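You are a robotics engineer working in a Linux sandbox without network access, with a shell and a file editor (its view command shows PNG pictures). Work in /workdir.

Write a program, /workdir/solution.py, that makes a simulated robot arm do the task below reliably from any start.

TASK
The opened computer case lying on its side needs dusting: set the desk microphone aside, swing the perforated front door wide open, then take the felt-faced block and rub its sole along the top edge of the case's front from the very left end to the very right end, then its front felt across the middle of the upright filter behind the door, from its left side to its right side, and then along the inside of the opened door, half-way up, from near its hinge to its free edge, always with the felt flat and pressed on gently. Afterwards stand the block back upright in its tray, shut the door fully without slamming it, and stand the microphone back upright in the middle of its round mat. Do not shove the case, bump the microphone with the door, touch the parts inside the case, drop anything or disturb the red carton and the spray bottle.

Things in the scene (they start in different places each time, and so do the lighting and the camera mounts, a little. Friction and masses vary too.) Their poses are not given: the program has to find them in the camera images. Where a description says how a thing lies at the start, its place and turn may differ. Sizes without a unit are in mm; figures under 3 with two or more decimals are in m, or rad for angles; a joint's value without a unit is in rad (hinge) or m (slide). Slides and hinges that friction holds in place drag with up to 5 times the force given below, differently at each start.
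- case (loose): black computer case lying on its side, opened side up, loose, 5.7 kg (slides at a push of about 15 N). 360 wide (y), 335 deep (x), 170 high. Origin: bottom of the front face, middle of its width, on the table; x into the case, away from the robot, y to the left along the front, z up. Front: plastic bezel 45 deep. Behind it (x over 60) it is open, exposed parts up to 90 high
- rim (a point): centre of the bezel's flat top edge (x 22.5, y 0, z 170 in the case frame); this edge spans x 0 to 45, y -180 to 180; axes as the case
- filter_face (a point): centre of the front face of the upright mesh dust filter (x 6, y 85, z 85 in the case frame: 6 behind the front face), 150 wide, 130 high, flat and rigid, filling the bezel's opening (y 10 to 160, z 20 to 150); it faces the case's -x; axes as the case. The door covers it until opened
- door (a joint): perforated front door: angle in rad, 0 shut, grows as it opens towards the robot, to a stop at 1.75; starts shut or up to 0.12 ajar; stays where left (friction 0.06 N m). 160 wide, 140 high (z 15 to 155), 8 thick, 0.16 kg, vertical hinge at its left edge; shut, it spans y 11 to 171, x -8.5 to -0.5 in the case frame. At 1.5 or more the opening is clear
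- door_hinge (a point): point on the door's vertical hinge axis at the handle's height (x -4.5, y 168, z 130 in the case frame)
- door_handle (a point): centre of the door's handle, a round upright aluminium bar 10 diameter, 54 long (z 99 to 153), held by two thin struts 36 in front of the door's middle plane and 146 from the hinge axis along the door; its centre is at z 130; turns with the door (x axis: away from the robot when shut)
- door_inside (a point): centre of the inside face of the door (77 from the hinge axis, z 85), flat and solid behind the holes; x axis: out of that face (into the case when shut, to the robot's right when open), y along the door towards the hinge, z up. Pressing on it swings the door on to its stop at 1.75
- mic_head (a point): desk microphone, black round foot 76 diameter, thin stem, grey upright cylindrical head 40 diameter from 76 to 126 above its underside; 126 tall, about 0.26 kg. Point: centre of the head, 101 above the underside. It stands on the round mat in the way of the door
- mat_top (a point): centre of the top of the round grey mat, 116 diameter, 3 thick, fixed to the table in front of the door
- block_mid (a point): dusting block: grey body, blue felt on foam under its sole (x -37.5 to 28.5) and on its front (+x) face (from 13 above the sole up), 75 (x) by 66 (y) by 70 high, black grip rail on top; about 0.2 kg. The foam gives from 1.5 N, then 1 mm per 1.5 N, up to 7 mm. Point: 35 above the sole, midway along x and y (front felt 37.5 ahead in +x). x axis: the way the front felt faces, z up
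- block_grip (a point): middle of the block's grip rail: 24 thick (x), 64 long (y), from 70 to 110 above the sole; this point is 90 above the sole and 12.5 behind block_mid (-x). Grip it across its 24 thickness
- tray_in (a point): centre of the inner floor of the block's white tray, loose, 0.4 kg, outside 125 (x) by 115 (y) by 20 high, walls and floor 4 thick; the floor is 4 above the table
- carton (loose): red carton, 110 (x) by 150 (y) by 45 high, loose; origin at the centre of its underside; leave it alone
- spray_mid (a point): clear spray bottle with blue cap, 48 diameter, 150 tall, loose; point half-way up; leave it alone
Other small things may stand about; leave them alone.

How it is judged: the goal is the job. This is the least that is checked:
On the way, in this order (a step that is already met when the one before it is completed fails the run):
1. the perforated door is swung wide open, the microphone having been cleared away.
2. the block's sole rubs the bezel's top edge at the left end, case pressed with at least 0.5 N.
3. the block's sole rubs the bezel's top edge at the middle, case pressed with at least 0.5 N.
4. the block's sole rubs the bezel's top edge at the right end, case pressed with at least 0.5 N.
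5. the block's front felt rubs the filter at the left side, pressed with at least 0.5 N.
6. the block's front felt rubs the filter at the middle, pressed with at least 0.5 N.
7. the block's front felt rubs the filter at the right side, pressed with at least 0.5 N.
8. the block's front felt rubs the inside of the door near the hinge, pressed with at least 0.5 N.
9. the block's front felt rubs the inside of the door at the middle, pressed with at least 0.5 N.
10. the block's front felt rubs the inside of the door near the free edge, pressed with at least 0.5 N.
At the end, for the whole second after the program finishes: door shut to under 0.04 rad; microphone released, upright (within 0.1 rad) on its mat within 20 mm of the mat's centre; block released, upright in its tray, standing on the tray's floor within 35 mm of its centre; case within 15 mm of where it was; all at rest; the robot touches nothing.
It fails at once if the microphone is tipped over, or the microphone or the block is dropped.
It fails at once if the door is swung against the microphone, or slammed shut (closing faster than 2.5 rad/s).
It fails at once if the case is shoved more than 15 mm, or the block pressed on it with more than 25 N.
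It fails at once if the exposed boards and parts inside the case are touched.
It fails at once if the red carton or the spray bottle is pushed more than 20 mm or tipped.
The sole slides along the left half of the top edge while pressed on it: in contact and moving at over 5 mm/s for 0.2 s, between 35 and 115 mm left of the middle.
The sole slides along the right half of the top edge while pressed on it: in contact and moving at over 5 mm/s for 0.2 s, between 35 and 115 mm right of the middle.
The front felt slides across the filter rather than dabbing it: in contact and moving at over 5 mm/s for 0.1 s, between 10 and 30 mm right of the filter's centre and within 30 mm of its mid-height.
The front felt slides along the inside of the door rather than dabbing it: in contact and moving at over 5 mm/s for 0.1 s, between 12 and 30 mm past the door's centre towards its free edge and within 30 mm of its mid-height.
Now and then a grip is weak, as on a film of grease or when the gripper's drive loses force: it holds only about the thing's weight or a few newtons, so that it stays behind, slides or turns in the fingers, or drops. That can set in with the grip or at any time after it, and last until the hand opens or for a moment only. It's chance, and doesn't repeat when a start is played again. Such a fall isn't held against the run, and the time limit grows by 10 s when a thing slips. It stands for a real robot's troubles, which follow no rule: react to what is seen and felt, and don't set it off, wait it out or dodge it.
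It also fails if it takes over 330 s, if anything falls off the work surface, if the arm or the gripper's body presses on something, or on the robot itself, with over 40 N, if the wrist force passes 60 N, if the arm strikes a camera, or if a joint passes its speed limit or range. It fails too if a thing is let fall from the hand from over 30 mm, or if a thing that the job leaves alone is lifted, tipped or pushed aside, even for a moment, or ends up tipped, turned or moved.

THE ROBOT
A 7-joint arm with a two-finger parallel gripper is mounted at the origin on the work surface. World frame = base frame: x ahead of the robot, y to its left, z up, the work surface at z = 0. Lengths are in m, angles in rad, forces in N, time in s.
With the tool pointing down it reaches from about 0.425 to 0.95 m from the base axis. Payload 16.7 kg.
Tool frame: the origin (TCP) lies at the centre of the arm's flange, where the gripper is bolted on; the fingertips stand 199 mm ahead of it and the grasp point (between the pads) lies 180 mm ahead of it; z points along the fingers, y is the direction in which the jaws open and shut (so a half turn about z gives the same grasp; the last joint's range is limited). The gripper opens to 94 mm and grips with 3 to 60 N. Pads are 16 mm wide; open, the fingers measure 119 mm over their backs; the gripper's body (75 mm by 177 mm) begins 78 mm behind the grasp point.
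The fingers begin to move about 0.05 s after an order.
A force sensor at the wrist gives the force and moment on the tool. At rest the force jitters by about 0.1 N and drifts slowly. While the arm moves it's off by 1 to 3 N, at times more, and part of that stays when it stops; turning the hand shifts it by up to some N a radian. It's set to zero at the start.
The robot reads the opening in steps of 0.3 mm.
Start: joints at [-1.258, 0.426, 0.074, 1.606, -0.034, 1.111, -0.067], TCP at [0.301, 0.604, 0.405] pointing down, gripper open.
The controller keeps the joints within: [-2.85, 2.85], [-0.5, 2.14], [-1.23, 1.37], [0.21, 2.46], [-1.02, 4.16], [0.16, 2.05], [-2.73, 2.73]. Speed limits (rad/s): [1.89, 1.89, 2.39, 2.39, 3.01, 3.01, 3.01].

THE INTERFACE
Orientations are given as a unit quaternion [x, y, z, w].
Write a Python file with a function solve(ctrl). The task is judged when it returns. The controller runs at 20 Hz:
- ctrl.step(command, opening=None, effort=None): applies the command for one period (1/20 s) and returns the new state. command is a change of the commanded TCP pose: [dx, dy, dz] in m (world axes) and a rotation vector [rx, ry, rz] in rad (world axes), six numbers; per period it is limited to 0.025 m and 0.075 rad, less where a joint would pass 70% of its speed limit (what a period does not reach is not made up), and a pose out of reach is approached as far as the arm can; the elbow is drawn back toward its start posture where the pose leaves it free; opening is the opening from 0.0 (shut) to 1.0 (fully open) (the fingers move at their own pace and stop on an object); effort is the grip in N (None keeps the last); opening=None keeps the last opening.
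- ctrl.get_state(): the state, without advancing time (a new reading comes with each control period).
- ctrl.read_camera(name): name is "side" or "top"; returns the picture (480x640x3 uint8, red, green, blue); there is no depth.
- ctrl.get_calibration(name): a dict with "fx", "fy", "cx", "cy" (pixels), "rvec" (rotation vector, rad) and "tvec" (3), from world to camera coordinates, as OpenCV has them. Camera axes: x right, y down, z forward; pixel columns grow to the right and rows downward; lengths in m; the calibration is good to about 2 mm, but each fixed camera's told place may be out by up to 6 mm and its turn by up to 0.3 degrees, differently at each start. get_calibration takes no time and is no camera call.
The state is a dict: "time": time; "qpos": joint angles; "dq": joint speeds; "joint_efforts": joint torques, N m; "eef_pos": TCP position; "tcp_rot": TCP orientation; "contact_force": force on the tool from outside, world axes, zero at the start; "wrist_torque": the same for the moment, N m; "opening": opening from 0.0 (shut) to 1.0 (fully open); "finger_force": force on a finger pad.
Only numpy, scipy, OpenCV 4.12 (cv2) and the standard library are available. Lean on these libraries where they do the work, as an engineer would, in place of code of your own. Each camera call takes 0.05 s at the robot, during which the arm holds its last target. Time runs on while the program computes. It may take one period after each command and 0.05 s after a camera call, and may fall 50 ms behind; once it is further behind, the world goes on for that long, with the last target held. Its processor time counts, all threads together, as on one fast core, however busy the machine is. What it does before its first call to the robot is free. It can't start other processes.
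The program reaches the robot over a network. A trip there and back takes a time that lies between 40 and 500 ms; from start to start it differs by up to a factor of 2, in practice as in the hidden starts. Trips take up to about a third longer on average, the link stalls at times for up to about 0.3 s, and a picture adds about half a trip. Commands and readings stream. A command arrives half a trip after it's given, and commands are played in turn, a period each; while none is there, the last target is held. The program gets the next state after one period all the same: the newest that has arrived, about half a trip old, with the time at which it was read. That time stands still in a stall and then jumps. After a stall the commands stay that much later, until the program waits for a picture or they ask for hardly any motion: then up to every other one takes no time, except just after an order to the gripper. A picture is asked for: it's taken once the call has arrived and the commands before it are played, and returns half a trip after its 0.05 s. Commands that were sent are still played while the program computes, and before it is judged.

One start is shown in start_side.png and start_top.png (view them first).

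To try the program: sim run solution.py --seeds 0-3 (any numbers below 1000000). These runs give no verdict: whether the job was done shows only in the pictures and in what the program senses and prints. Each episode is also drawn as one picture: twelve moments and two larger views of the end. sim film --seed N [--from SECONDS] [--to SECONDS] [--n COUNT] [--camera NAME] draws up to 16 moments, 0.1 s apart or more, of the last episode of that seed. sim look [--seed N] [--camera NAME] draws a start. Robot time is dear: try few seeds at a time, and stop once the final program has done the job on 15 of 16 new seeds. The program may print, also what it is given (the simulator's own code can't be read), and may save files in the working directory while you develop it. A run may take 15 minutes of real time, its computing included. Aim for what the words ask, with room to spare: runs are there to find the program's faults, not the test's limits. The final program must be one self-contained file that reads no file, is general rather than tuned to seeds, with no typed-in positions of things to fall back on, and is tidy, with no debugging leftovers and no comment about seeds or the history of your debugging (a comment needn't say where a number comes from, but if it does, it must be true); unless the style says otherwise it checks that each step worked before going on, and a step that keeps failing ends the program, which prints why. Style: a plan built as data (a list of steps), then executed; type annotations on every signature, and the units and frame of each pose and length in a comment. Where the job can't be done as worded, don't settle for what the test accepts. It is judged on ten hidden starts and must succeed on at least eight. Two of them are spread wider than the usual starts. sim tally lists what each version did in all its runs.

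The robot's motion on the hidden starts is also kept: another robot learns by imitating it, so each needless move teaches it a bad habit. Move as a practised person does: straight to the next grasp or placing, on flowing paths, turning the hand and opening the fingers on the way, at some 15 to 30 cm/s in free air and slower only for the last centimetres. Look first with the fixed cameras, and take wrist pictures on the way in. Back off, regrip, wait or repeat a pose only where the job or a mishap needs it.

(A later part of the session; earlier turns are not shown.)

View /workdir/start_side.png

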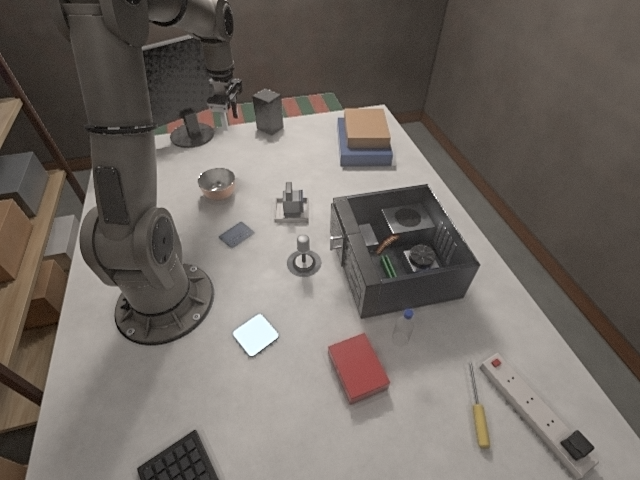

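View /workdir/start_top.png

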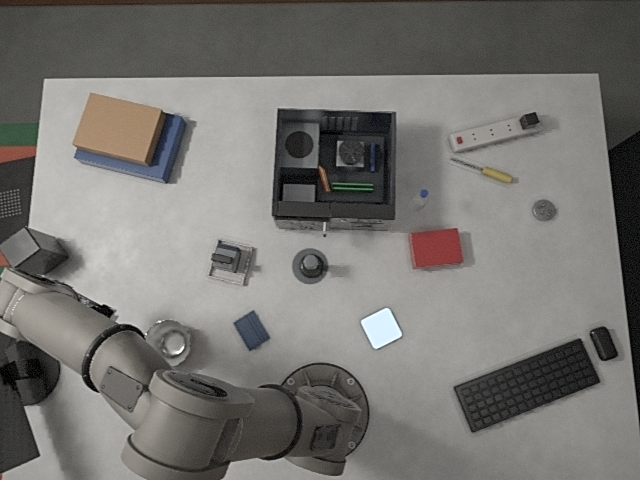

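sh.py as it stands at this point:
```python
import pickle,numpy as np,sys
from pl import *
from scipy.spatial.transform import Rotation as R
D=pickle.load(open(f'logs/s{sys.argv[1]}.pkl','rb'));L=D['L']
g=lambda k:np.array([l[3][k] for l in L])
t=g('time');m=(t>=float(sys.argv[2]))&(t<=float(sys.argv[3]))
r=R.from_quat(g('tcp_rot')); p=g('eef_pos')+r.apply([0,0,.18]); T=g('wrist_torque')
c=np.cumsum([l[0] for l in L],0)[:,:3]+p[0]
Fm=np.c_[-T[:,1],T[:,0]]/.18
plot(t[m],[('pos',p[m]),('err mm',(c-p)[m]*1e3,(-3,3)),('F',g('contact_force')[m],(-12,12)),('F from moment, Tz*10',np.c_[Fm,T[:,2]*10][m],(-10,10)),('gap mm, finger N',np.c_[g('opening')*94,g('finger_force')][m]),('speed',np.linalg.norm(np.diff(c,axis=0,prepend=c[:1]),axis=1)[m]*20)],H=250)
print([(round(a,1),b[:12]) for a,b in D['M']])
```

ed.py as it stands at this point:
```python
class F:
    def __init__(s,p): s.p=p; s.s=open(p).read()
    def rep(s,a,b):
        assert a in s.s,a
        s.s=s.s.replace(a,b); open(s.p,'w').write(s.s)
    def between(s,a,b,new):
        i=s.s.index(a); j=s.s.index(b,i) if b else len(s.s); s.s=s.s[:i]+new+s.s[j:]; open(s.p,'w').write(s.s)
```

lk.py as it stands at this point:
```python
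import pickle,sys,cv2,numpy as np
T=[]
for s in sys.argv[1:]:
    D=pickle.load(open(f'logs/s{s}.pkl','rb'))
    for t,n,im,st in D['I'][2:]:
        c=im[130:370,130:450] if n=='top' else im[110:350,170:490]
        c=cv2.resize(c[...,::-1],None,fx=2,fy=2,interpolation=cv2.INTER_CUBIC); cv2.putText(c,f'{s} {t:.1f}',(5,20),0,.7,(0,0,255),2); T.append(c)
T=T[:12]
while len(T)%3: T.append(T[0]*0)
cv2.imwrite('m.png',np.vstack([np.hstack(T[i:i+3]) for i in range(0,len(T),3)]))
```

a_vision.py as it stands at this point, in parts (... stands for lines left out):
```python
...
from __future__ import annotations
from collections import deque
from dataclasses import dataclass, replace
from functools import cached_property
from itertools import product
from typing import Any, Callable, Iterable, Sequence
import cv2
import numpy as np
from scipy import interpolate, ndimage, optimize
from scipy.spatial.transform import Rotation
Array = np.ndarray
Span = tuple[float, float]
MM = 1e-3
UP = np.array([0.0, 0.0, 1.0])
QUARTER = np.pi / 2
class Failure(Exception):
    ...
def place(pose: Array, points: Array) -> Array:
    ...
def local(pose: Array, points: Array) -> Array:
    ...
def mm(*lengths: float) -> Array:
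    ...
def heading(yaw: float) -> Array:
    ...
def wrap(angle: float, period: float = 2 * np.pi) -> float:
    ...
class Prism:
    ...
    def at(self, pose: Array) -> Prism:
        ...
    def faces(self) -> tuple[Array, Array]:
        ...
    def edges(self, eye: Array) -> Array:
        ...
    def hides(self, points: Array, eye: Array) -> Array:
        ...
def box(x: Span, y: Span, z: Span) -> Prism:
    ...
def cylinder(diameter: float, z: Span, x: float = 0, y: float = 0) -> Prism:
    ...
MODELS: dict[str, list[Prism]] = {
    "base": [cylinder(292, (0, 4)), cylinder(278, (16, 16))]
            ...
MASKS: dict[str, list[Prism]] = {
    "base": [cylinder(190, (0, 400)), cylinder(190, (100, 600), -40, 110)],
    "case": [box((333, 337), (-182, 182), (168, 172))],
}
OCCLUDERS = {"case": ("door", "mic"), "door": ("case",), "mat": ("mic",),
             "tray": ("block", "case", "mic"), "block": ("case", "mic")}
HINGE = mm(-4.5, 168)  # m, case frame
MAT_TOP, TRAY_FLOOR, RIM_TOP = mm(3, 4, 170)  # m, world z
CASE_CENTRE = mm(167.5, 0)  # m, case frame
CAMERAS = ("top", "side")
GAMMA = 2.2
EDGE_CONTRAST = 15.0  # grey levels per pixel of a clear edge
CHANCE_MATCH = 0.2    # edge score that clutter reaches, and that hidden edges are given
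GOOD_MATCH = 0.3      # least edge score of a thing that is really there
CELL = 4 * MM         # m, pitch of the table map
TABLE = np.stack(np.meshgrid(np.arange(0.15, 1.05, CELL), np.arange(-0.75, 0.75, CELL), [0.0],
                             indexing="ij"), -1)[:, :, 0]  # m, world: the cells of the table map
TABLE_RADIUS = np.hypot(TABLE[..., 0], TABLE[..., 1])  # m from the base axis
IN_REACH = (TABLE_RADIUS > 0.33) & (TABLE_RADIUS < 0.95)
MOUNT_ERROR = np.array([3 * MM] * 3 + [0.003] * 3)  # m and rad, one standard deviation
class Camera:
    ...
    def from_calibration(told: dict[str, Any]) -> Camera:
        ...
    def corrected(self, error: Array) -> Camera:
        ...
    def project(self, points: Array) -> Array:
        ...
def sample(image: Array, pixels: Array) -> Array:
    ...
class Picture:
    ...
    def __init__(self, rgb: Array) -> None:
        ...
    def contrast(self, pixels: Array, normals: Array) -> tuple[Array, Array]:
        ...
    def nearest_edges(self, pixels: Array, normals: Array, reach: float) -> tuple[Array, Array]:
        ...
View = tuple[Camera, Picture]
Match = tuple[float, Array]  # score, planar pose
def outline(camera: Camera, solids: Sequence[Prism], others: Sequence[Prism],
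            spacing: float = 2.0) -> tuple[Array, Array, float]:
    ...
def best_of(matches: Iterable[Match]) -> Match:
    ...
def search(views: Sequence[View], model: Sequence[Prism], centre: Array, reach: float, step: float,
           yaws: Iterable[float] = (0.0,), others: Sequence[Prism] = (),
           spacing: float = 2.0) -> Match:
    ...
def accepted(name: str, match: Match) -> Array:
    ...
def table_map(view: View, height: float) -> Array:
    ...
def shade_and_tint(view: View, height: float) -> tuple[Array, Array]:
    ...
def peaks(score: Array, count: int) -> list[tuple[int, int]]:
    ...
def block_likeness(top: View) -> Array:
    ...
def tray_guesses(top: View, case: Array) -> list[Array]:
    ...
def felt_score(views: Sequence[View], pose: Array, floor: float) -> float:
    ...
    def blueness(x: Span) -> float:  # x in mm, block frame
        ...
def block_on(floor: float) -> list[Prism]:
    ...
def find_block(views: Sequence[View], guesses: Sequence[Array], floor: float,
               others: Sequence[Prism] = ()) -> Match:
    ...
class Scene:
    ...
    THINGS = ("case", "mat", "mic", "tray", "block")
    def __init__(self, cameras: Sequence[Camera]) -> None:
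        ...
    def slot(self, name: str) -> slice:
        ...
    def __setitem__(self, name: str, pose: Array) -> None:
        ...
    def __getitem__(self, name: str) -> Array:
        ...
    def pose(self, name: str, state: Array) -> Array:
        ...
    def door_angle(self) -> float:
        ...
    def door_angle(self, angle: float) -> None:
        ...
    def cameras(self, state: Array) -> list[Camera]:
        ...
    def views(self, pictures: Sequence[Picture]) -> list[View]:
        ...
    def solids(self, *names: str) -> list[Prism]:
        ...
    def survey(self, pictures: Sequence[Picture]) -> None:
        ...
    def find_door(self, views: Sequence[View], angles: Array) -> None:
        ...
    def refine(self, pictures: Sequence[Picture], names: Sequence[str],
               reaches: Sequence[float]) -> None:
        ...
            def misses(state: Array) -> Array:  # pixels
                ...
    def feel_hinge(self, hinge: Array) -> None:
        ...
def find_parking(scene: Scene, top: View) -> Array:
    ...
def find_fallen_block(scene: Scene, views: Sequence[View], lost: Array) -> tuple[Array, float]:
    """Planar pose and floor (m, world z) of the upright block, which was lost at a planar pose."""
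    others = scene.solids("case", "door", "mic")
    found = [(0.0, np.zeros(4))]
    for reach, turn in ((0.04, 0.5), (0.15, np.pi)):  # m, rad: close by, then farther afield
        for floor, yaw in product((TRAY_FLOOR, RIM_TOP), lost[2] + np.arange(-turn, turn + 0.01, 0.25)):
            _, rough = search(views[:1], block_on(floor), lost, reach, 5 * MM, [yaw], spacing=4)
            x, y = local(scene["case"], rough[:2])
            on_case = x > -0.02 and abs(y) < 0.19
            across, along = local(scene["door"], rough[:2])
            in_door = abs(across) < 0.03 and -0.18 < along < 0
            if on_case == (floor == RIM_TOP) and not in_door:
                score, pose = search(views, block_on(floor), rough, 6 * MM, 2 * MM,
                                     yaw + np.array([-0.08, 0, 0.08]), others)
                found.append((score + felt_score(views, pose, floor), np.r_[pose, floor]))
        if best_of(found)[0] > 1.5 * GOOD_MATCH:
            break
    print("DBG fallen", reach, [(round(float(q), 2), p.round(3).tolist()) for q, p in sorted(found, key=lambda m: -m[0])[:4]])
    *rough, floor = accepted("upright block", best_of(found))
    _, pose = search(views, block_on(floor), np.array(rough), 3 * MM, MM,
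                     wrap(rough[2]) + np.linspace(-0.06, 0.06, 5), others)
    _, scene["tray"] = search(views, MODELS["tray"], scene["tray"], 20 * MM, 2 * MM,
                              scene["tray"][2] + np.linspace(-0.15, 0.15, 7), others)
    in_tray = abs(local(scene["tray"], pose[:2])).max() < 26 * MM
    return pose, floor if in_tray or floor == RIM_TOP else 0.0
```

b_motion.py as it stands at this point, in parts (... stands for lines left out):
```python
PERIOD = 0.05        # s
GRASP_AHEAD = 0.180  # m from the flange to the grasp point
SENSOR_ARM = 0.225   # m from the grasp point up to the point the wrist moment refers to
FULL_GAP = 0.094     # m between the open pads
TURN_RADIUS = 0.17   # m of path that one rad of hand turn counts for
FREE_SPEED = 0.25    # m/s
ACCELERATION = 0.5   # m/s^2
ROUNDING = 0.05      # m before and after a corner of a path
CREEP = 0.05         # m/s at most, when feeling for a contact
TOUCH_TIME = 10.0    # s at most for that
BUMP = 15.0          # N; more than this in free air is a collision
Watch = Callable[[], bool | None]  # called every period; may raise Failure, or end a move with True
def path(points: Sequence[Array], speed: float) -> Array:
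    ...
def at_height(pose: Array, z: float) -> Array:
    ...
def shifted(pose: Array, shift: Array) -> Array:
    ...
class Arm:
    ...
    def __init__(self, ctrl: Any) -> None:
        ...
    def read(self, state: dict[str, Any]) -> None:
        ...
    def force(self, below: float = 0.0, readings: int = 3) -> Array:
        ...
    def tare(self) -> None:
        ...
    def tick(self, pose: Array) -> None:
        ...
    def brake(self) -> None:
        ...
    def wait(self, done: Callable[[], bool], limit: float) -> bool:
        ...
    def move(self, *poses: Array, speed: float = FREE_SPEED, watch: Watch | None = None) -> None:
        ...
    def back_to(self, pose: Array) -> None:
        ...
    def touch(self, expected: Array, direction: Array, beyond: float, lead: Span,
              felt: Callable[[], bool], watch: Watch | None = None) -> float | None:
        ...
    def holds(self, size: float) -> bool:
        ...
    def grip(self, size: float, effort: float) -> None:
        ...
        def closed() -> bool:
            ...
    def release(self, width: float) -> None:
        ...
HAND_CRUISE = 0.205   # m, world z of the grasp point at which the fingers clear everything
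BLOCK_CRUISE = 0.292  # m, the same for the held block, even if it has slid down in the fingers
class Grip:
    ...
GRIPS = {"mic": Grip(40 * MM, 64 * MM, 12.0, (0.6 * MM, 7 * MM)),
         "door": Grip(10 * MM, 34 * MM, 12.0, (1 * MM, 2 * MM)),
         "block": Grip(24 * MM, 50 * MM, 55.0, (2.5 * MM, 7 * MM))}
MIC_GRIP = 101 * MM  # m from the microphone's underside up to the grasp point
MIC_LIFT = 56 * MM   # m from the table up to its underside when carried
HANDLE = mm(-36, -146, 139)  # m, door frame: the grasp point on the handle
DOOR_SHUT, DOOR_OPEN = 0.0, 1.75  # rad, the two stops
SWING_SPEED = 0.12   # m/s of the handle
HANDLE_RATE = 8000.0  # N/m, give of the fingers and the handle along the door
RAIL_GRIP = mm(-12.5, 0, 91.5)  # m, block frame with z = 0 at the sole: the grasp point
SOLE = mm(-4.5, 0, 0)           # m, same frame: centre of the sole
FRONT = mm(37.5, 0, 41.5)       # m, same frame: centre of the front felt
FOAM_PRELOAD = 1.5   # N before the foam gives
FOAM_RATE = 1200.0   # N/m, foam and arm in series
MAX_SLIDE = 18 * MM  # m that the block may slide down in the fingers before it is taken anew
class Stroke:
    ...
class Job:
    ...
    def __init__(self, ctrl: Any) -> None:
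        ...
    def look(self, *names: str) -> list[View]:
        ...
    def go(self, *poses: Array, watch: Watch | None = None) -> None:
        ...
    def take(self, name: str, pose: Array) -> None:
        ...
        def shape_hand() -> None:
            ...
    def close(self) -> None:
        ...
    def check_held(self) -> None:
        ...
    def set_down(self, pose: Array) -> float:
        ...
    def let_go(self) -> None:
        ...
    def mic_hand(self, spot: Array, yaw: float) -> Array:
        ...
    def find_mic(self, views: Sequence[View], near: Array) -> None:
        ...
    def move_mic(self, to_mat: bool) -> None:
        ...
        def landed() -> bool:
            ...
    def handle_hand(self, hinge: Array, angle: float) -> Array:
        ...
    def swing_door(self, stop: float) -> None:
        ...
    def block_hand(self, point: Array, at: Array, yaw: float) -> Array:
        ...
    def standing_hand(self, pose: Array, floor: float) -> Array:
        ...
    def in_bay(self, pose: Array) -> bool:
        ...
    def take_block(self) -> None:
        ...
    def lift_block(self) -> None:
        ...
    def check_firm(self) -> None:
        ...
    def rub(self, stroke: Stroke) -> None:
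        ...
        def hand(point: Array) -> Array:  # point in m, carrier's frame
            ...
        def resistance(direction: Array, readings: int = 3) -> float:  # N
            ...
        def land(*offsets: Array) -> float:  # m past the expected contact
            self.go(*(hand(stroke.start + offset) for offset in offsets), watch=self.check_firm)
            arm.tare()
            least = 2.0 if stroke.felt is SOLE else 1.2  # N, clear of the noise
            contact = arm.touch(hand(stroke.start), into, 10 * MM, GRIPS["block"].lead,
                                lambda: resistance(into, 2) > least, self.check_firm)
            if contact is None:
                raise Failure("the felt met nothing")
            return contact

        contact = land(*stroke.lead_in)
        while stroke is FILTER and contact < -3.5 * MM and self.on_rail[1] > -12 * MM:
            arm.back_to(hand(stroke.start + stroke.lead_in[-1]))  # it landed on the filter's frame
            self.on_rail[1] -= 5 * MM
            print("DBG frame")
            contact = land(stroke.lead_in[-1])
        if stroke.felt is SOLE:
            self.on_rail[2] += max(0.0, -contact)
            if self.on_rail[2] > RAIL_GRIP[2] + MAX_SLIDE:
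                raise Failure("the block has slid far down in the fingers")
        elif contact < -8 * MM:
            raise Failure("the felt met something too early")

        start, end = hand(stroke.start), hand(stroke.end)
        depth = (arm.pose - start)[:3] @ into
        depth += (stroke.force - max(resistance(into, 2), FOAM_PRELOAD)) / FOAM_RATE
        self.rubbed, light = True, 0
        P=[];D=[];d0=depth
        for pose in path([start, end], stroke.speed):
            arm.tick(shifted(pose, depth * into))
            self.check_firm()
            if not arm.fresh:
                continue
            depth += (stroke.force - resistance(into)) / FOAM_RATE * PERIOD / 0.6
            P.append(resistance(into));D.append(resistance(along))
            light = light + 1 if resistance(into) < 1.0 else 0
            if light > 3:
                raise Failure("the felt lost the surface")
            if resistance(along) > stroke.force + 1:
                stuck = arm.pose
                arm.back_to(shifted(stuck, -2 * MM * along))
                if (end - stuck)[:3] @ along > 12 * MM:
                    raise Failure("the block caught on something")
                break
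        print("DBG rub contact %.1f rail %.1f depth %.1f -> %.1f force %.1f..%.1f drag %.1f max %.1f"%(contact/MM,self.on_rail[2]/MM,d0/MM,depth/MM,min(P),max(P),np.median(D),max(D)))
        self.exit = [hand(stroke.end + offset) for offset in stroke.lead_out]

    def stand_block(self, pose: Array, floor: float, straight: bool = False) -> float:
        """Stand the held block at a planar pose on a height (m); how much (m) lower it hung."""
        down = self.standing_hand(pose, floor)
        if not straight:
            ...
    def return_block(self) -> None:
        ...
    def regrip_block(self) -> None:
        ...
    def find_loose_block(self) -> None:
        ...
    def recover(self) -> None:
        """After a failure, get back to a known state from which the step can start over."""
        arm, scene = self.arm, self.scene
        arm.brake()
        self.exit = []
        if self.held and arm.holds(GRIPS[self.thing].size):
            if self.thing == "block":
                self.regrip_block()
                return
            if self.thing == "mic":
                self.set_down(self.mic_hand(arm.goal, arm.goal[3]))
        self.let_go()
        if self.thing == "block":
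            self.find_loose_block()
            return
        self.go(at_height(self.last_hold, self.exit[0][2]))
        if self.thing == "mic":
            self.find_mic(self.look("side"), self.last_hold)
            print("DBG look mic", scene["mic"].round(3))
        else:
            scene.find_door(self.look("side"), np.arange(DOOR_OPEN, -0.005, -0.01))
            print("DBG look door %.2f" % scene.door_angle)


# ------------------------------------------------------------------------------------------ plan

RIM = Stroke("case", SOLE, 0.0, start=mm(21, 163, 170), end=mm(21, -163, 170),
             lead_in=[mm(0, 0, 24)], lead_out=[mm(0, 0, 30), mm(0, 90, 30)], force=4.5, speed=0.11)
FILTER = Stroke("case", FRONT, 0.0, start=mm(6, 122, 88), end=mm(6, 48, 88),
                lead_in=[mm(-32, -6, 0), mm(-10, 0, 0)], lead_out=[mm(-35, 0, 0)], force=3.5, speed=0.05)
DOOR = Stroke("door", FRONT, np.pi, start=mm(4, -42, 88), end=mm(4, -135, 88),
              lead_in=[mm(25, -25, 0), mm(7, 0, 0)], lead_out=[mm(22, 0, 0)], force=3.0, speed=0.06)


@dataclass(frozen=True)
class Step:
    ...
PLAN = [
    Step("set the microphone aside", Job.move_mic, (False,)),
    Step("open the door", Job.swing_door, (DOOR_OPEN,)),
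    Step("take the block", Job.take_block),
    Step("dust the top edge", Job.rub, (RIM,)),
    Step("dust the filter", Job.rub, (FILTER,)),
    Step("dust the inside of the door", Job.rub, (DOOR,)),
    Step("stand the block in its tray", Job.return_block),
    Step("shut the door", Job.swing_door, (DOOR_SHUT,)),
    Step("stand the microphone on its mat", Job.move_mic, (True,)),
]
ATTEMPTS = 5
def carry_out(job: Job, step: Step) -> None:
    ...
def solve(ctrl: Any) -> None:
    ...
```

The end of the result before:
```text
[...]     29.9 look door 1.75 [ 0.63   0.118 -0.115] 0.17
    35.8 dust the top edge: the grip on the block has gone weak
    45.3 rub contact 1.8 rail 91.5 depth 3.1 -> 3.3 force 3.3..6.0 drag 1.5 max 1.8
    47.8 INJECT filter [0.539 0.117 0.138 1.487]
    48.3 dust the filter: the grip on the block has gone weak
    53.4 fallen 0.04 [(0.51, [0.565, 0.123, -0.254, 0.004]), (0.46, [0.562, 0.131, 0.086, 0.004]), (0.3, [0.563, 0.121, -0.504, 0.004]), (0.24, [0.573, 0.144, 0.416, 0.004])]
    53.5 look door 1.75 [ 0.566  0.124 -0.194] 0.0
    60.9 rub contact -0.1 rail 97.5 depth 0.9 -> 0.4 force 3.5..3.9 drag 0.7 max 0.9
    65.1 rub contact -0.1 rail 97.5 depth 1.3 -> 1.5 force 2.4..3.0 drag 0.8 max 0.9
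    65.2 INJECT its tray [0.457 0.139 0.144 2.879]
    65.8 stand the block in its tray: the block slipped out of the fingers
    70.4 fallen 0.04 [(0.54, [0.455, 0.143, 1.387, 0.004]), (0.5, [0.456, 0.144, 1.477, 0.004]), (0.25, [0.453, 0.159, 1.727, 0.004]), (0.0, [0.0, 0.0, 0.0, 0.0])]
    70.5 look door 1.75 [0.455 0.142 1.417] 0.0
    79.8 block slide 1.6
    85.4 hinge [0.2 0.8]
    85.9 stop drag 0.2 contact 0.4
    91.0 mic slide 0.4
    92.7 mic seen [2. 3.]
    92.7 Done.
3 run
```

```bash
cd /workdir; cat > lk.py <<'E'
import pickle,sys,cv2,numpy as np
T=[]
for a in sys.argv[1:]:
    s,t0=a.split(':')
    D=pickle.load(open(f'logs/s{s}.pkl','rb'))
    for t,n,im,st in D['I'][2:]:
        if abs(t-float(t0))>1.5: continue
        c=im[170:310,210:370] if n=='top' else im[140:280,240:400]
        c=cv2.resize((255*(c[...,::-1]/255)**.7).astype(np.uint8),None,fx=3,fy=3,interpolation=cv2.INTER_CUBIC); cv2.putText(c,f'{s} {t:.1f}',(5,20),0,.7,(0,0,255),2); T.append(c)
while len(T)%4: T.append(T[0]*0)
cv2.imwrite('m.png',np.vstack([np.hstack(T[i:i+4]) for i in range(0,len(T),4)]))
E
python3 lk.py 0:37.5 1:36.5 1:50.5 2:52.5 2:70; python3 sh.py 0 25 34
```

View /workdir/m.png

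View /workdir/p.png

```text
[(7.2, 'DBG mic slid'), (11.0, 'INJECT open '), (11.7, 'open the doo'), (13.7, 'DBG look doo'), (16.9, 'DBG hinge [-'), (17.8, 'DBG stop dra'), (26.4, 'INJECT top e'), (28.4, 'DBG rub cont'), (31.8, 'dust the fil'), (32.5, 'INJECT filte'), (33.3, 'dust the fil'), (38.0, 'dust the fil'), (40.4, 'dust the fil'), (42.6, 'dust the fil'), (42.6, 'Giving up: c')]
```

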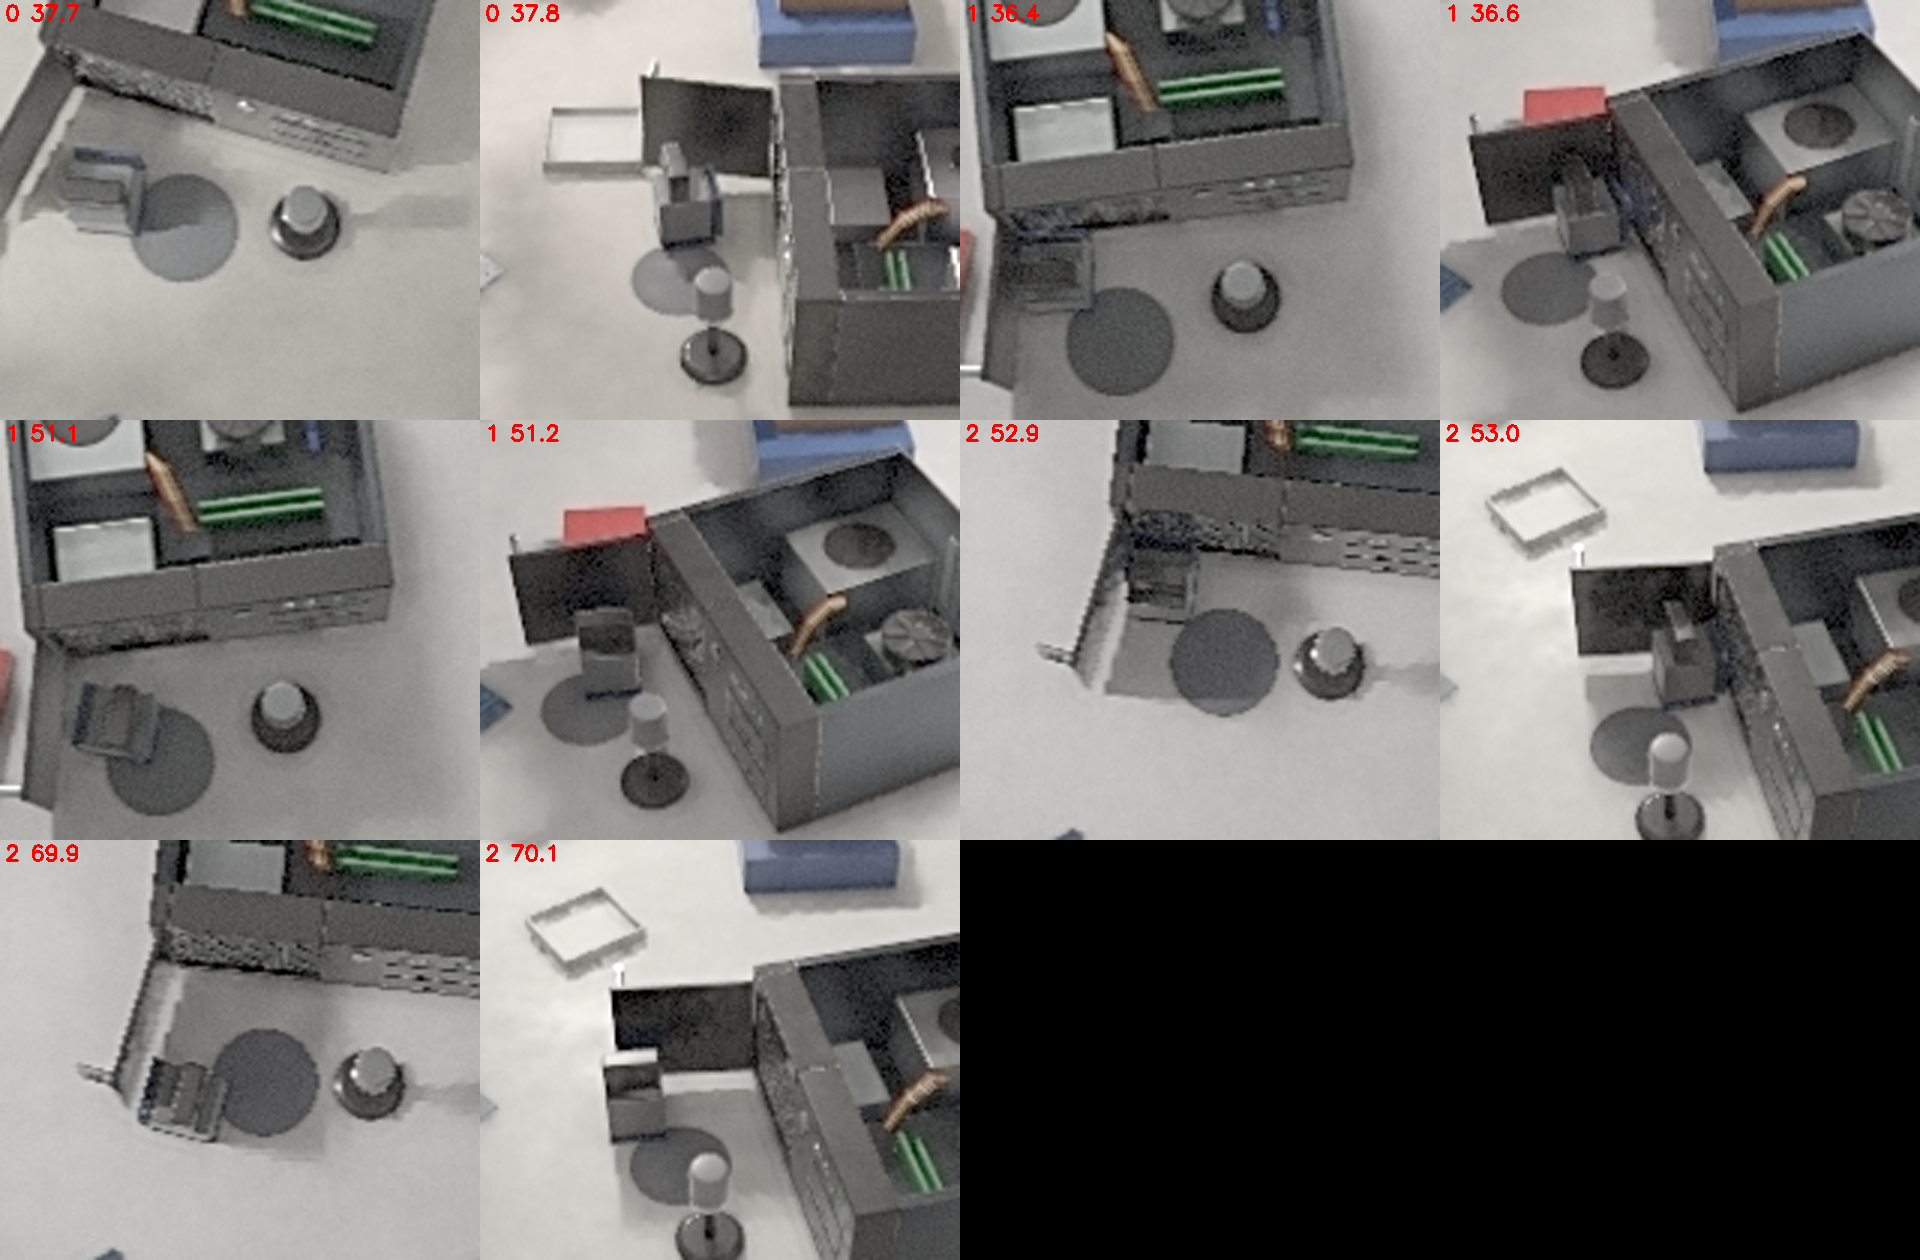

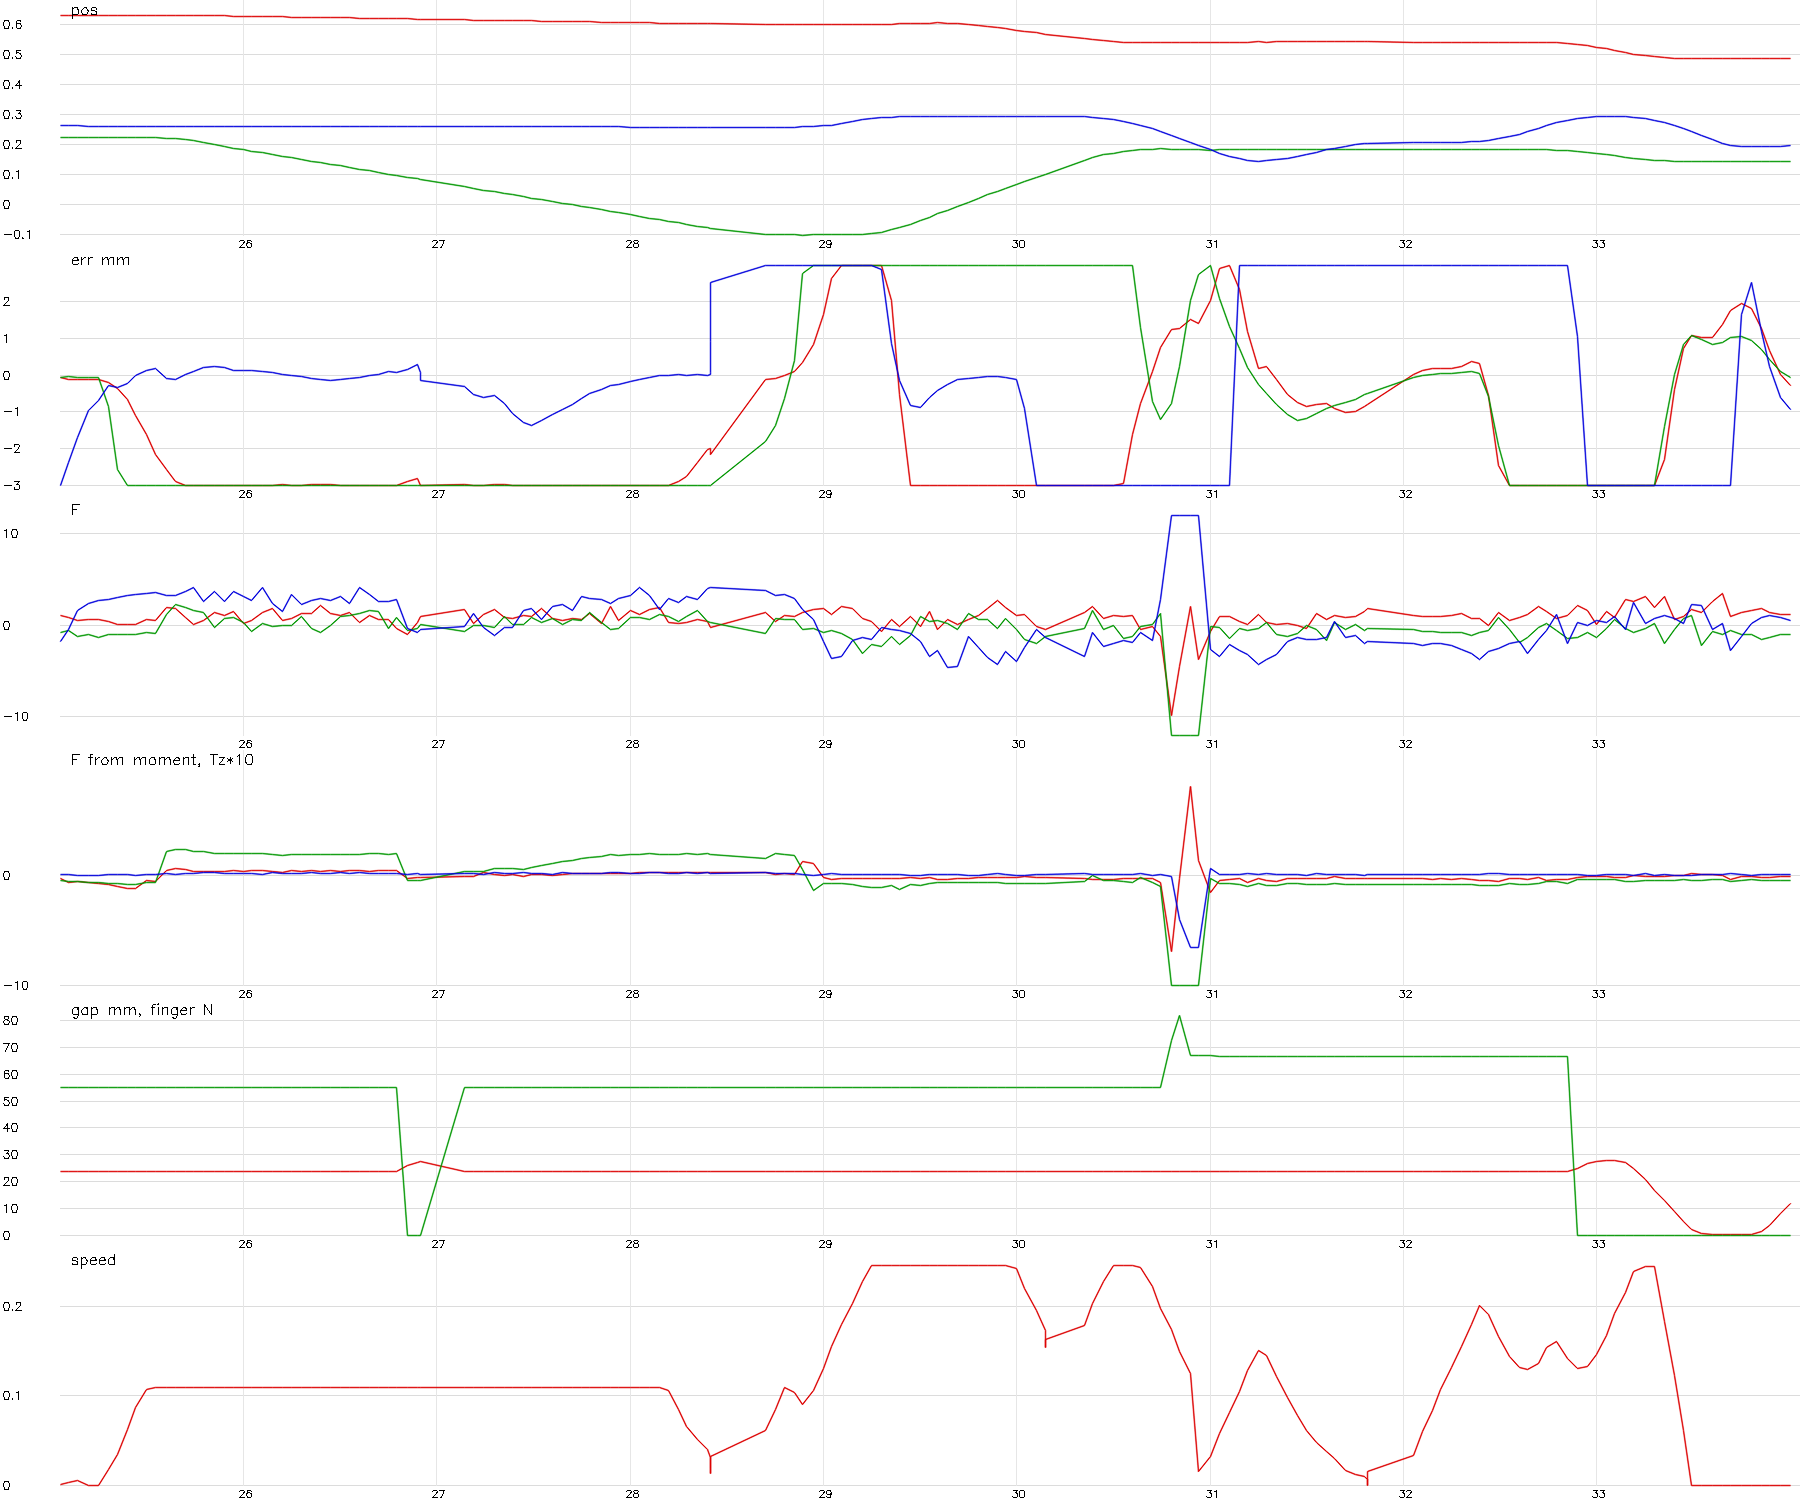

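```bash
cd /workdir; python3 - <<'E'
from ed import F
v=F('a_vision.py')
v.between('''    found = [(0.0, np.zeros(4))]''','    print("DBG fallen"','''
    def possible(spot: Array, floor: float, slack: float = 0.0) -> bool:  # m, world
        x, y = local(scene["case"], spot[:2])
        across, along = local(scene["door"], spot[:2])
        if floor == RIM_TOP:
            return -slack < x < 0.045 + slack and abs(y) < 0.18 + slack
        in_case = x > slack - 0.025 and abs(y) < 0.205 - slack
        return not in_case and not (abs(across) < 0.03 - slack and -0.18 < along < 0)

    found = [(0.0, np.zeros(4))]
    for tiles, turn in (([0.0], 0.5), ([-0.1, 0.0, 0.1], np.pi)):  # m, rad: close by, then afar
        rough = [(*search(views, block_on(floor), lost[:2] + tile, 0.05, 5 * MM, [yaw], others, 4), floor)
                 for tile in product(tiles, tiles) for floor in (TRAY_FLOOR, RIM_TOP)
                 if possible(lost[:2] + tile, floor, 0.05)
                 for yaw in lost[2] + np.arange(-turn, turn + 0.01, 0.25)]
        rough = sorted((match for match in rough if possible(*match[1:])), key=lambda match: -match[0])
        for _, guess, floor in rough[:8]:
            score, pose = search(views, block_on(floor), guess, 6 * MM, 2 * MM,
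                                 guess[2] + np.linspace(-0.12, 0.12, 5), others)
            found.append((score + felt_score(views, pose, floor), np.r_[pose, floor]))
        if best_of(found)[0] > 1.45 * GOOD_MATCH:
            break
''')
v.rep('"DBG fallen", reach','"DBG fallen", turn')
m=F('b_motion.py')
m.rep('''            if light > 3:
''','''            if arm.weak or (stroke.felt is SOLE and depth > landing + 1.8 * MM):
                raise Failure("the block has slipped in the fingers")
            if light > 3:
''')
m.rep("self.rubbed, light = True, 0","self.rubbed, light, landing = True, 0, depth")
m.rep("force=4.5","force=4.0")
m.rep("P.append(resistance(into));","P.append(resistance(into));dm=max(dm,depth);").__class__ if False else None
m.rep("P=[];D=[];d0=depth","P=[];D=[];d0=dm=depth");m.rep("P.append(resistance(into));","P.append(resistance(into));dm=max(dm,depth);");m.rep("-> %.1f force","-> %.1f (max %.1f) force");m.rep("depth/MM,min(P)","depth/MM,dm/MM,min(P)")
m.rep("lead_in=[mm(-32, -6, 0)","lead_in=[mm(-32, -14, 0)")
E
cat > tf.py <<'E'
from a_vision import *
import pickle,time
for s,t0,lost in ((1,36.5,(.445,.221,.09)),(1,51.1,(.431,.244,1.48)),(2,29,(.628,.08,-.08)),(2,52.9,(.552,.117,-.08)),(2,70,(.46,.15,1.3))):
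    D=pickle.load(open(f'logs/s{s}.pkl','rb'))
    sc=Scene([Camera.from_calibration(D['cal'][n]) for n in CAMERAS]); sc.survey([Picture(i[2]) for i in D['I'][:2]])
    sc.door_angle=1.75; sc['mic']=np.r_[find_parking(sc,sc.views([Picture(D['I'][0][2])])[0]),0]
    k=min((i for i,x in enumerate(D['I']) if x[1]=='top'),key=lambda i:abs(D['I'][i][0]-t0))
    for d in (0,.09):
        t=time.time(); print(find_fallen_block(sc,sc.views([Picture(i[2]) for i in D['I'][k:k+2]]),np.array(lost)+[0,-d,d*10]),round(time.time()-t,1))
E
python3 tf.py
```

```text
DBG fallen 0.5 [(0.47, [0.463, 0.241, -0.04, 0.004]), (0.46, [0.46, 0.24, 0.03, 0.004]), (0.4, [0.465, 0.236, 0.22, 0.004]), (0.34, [0.466, 0.237, -0.29, 0.004])]
(array([ 0.462,  0.242, -0.01 ]), 0.0) 0.3
DBG fallen 3.141592653589793 [(0.47, [0.463, 0.242, -0.032, 0.004]), (0.46, [0.462, 0.242, -0.022, 0.004]), (0.31, [0.458, 0.246, 2.908, 0.004]), (0.29, [0.453, 0.236, -1.652, 0.004])]
(array([ 0.462     ,  0.242     , -0.00159265]), 0.0) 2.6
DBG fallen 3.141592653589793 [(0.37, [0.428, 0.219, 1.36, 0.004]), (0.36, [0.428, 0.219, 1.35, 0.004]), (0.36, [0.428, 0.219, 1.398, 0.004]), (0.25, [0.38, 0.342, 1.708, 0.004])]
(array([0.428, 0.219, 1.36 ]), 0.0) 2.4
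DBG fallen 3.141592653589793 [(0.37, [0.428, 0.219, 1.368, 0.004]), (0.35, [0.429, 0.219, 1.358, 0.004]), (0.31, [0.426, 0.207, 4.488, 0.004]), (0.25, [0.426, 0.21, 1.368, 0.004])]
(array([0.428     , 0.219     , 1.36840735]), 0.0) 3.2
DBG fallen 0.5 [(0.6, [0.631, 0.118, -0.08, 0.17]), (0.52, [0.631, 0.119, -0.21, 0.17]), (0.42, [0.627, 0.12, 0.05, 0.17]), (0.4, [0.636, 0.128, 0.36, 0.17])]
(array([ 0.63 ,  0.118, -0.11 ]), np.float64(0.17)) 0.3
DBG fallen 3.141592653589793 [(0.59, [0.631, 0.118, -0.072, 0.17]), (0.54, [0.632, 0.118, -0.202, 0.17]), (0.42, [0.631, 0.118, 2.988, 0.17]), (0.41, [0.627, 0.121, 0.058, 0.17])]
(array([ 0.63      ,  0.118     , -0.10159265]), np.float64(0.17)) 2.1
DBG fallen 0.5 [(0.55, [0.567, 0.125, -0.14, 0.004]), (0.54, [0.566, 0.124, -0.21, 0.004]), (0.47, [0.563, 0.13, 0.05, 0.004]), (0.3, [0.577, 0.116, -0.52, 0.004])]
(array([ 0.567,  0.124, -0.17 ]), 0.0) 0.3
DBG fallen 3.141592653589793 [(0.56, [0.567, 0.125, -0.132, 0.004]), (0.55, [0.566, 0.124, -0.202, 0.004]), (0.34, [0.473, 0.137, -1.632, 0.004]), (0.31, [0.564, 0.068, 0.2, 0.004])]
(array([ 0.567     ,  0.124     , -0.16159265]), 0.0) 3.2
DBG fallen 0.5 [(0.58, [0.455, 0.143, 1.42, 0.004]), (0.56, [0.455, 0.143, 1.43, 0.004]), (0.34, [0.459, 0.15, 1.68, 0.004]), (0.17, [0.459, 0.145, 1.17, 0.004])]
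(array([0.455, 0.143, 1.42 ]), 0.0) 0.3
DBG fallen 3.141592653589793 [(0.57, [0.455, 0.143, 1.428, 0.004]), (0.54, [0.456, 0.144, 1.438, 0.004]), (0.39, [0.45, 0.122, 4.558, 0.004]), (0.33, [0.454, 0.146, 4.688, 0.004])]
(array([0.455     , 0.143     , 1.39840735]), 0.0) 2.7
```

```bash
cd /workdir; cat > q.py <<'E'
import pickle,numpy as np,glob
Q=[];P=[]
for f in glob.glob('logs/s*.pkl'):
    L=pickle.load(open(f,'rb'))['L']; Q+=[l[3]['qpos'] for l in L]; P+=[l[3]['eef_pos'] for l in L]
Q=np.array(Q);P=np.array(P);print(Q.min(0).round(2),Q.max(0).round(2))
r=np.hypot(P[:,0],P[:,1]);z=P[:,2]
A=lambda r,z:np.c_[r*r,z*z,z,np.ones_like(r)]
c=np.linalg.lstsq(A(r,z),np.cos(Q[:,3]),rcond=None)[0];print(np.abs(A(r,z)@c-np.cos(Q[:,3])).max(),r.min())
for zz in(.275,.285,.32,.385,.47):
    rr=np.arange(.2,.5,.002);print(zz,rr[np.argmin(abs(A(rr,rr*0+zz)@c-np.cos(2.44)))])
i=Q[:,1].argmin();print(P[i],Q[i])
E
python3 q.py
```

```text
[-1.28 -0.16 -0.37  1.51 -0.27  0.68 -2.65] [0.6  0.57 0.55 2.27 0.12 1.28 2.31]
0.02186333559709175 0.3688950716689778
0.275 0.33800000000000013
0.285 0.33400000000000013
0.32 0.3140000000000001
0.385 0.26000000000000006
0.47 0.2
[ 0.37719635 -0.0593885   0.46493439] [-0.29405541 -0.15748713  0.25040794  2.1390175   0.042323    1.15560261
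  0.58322673]
```

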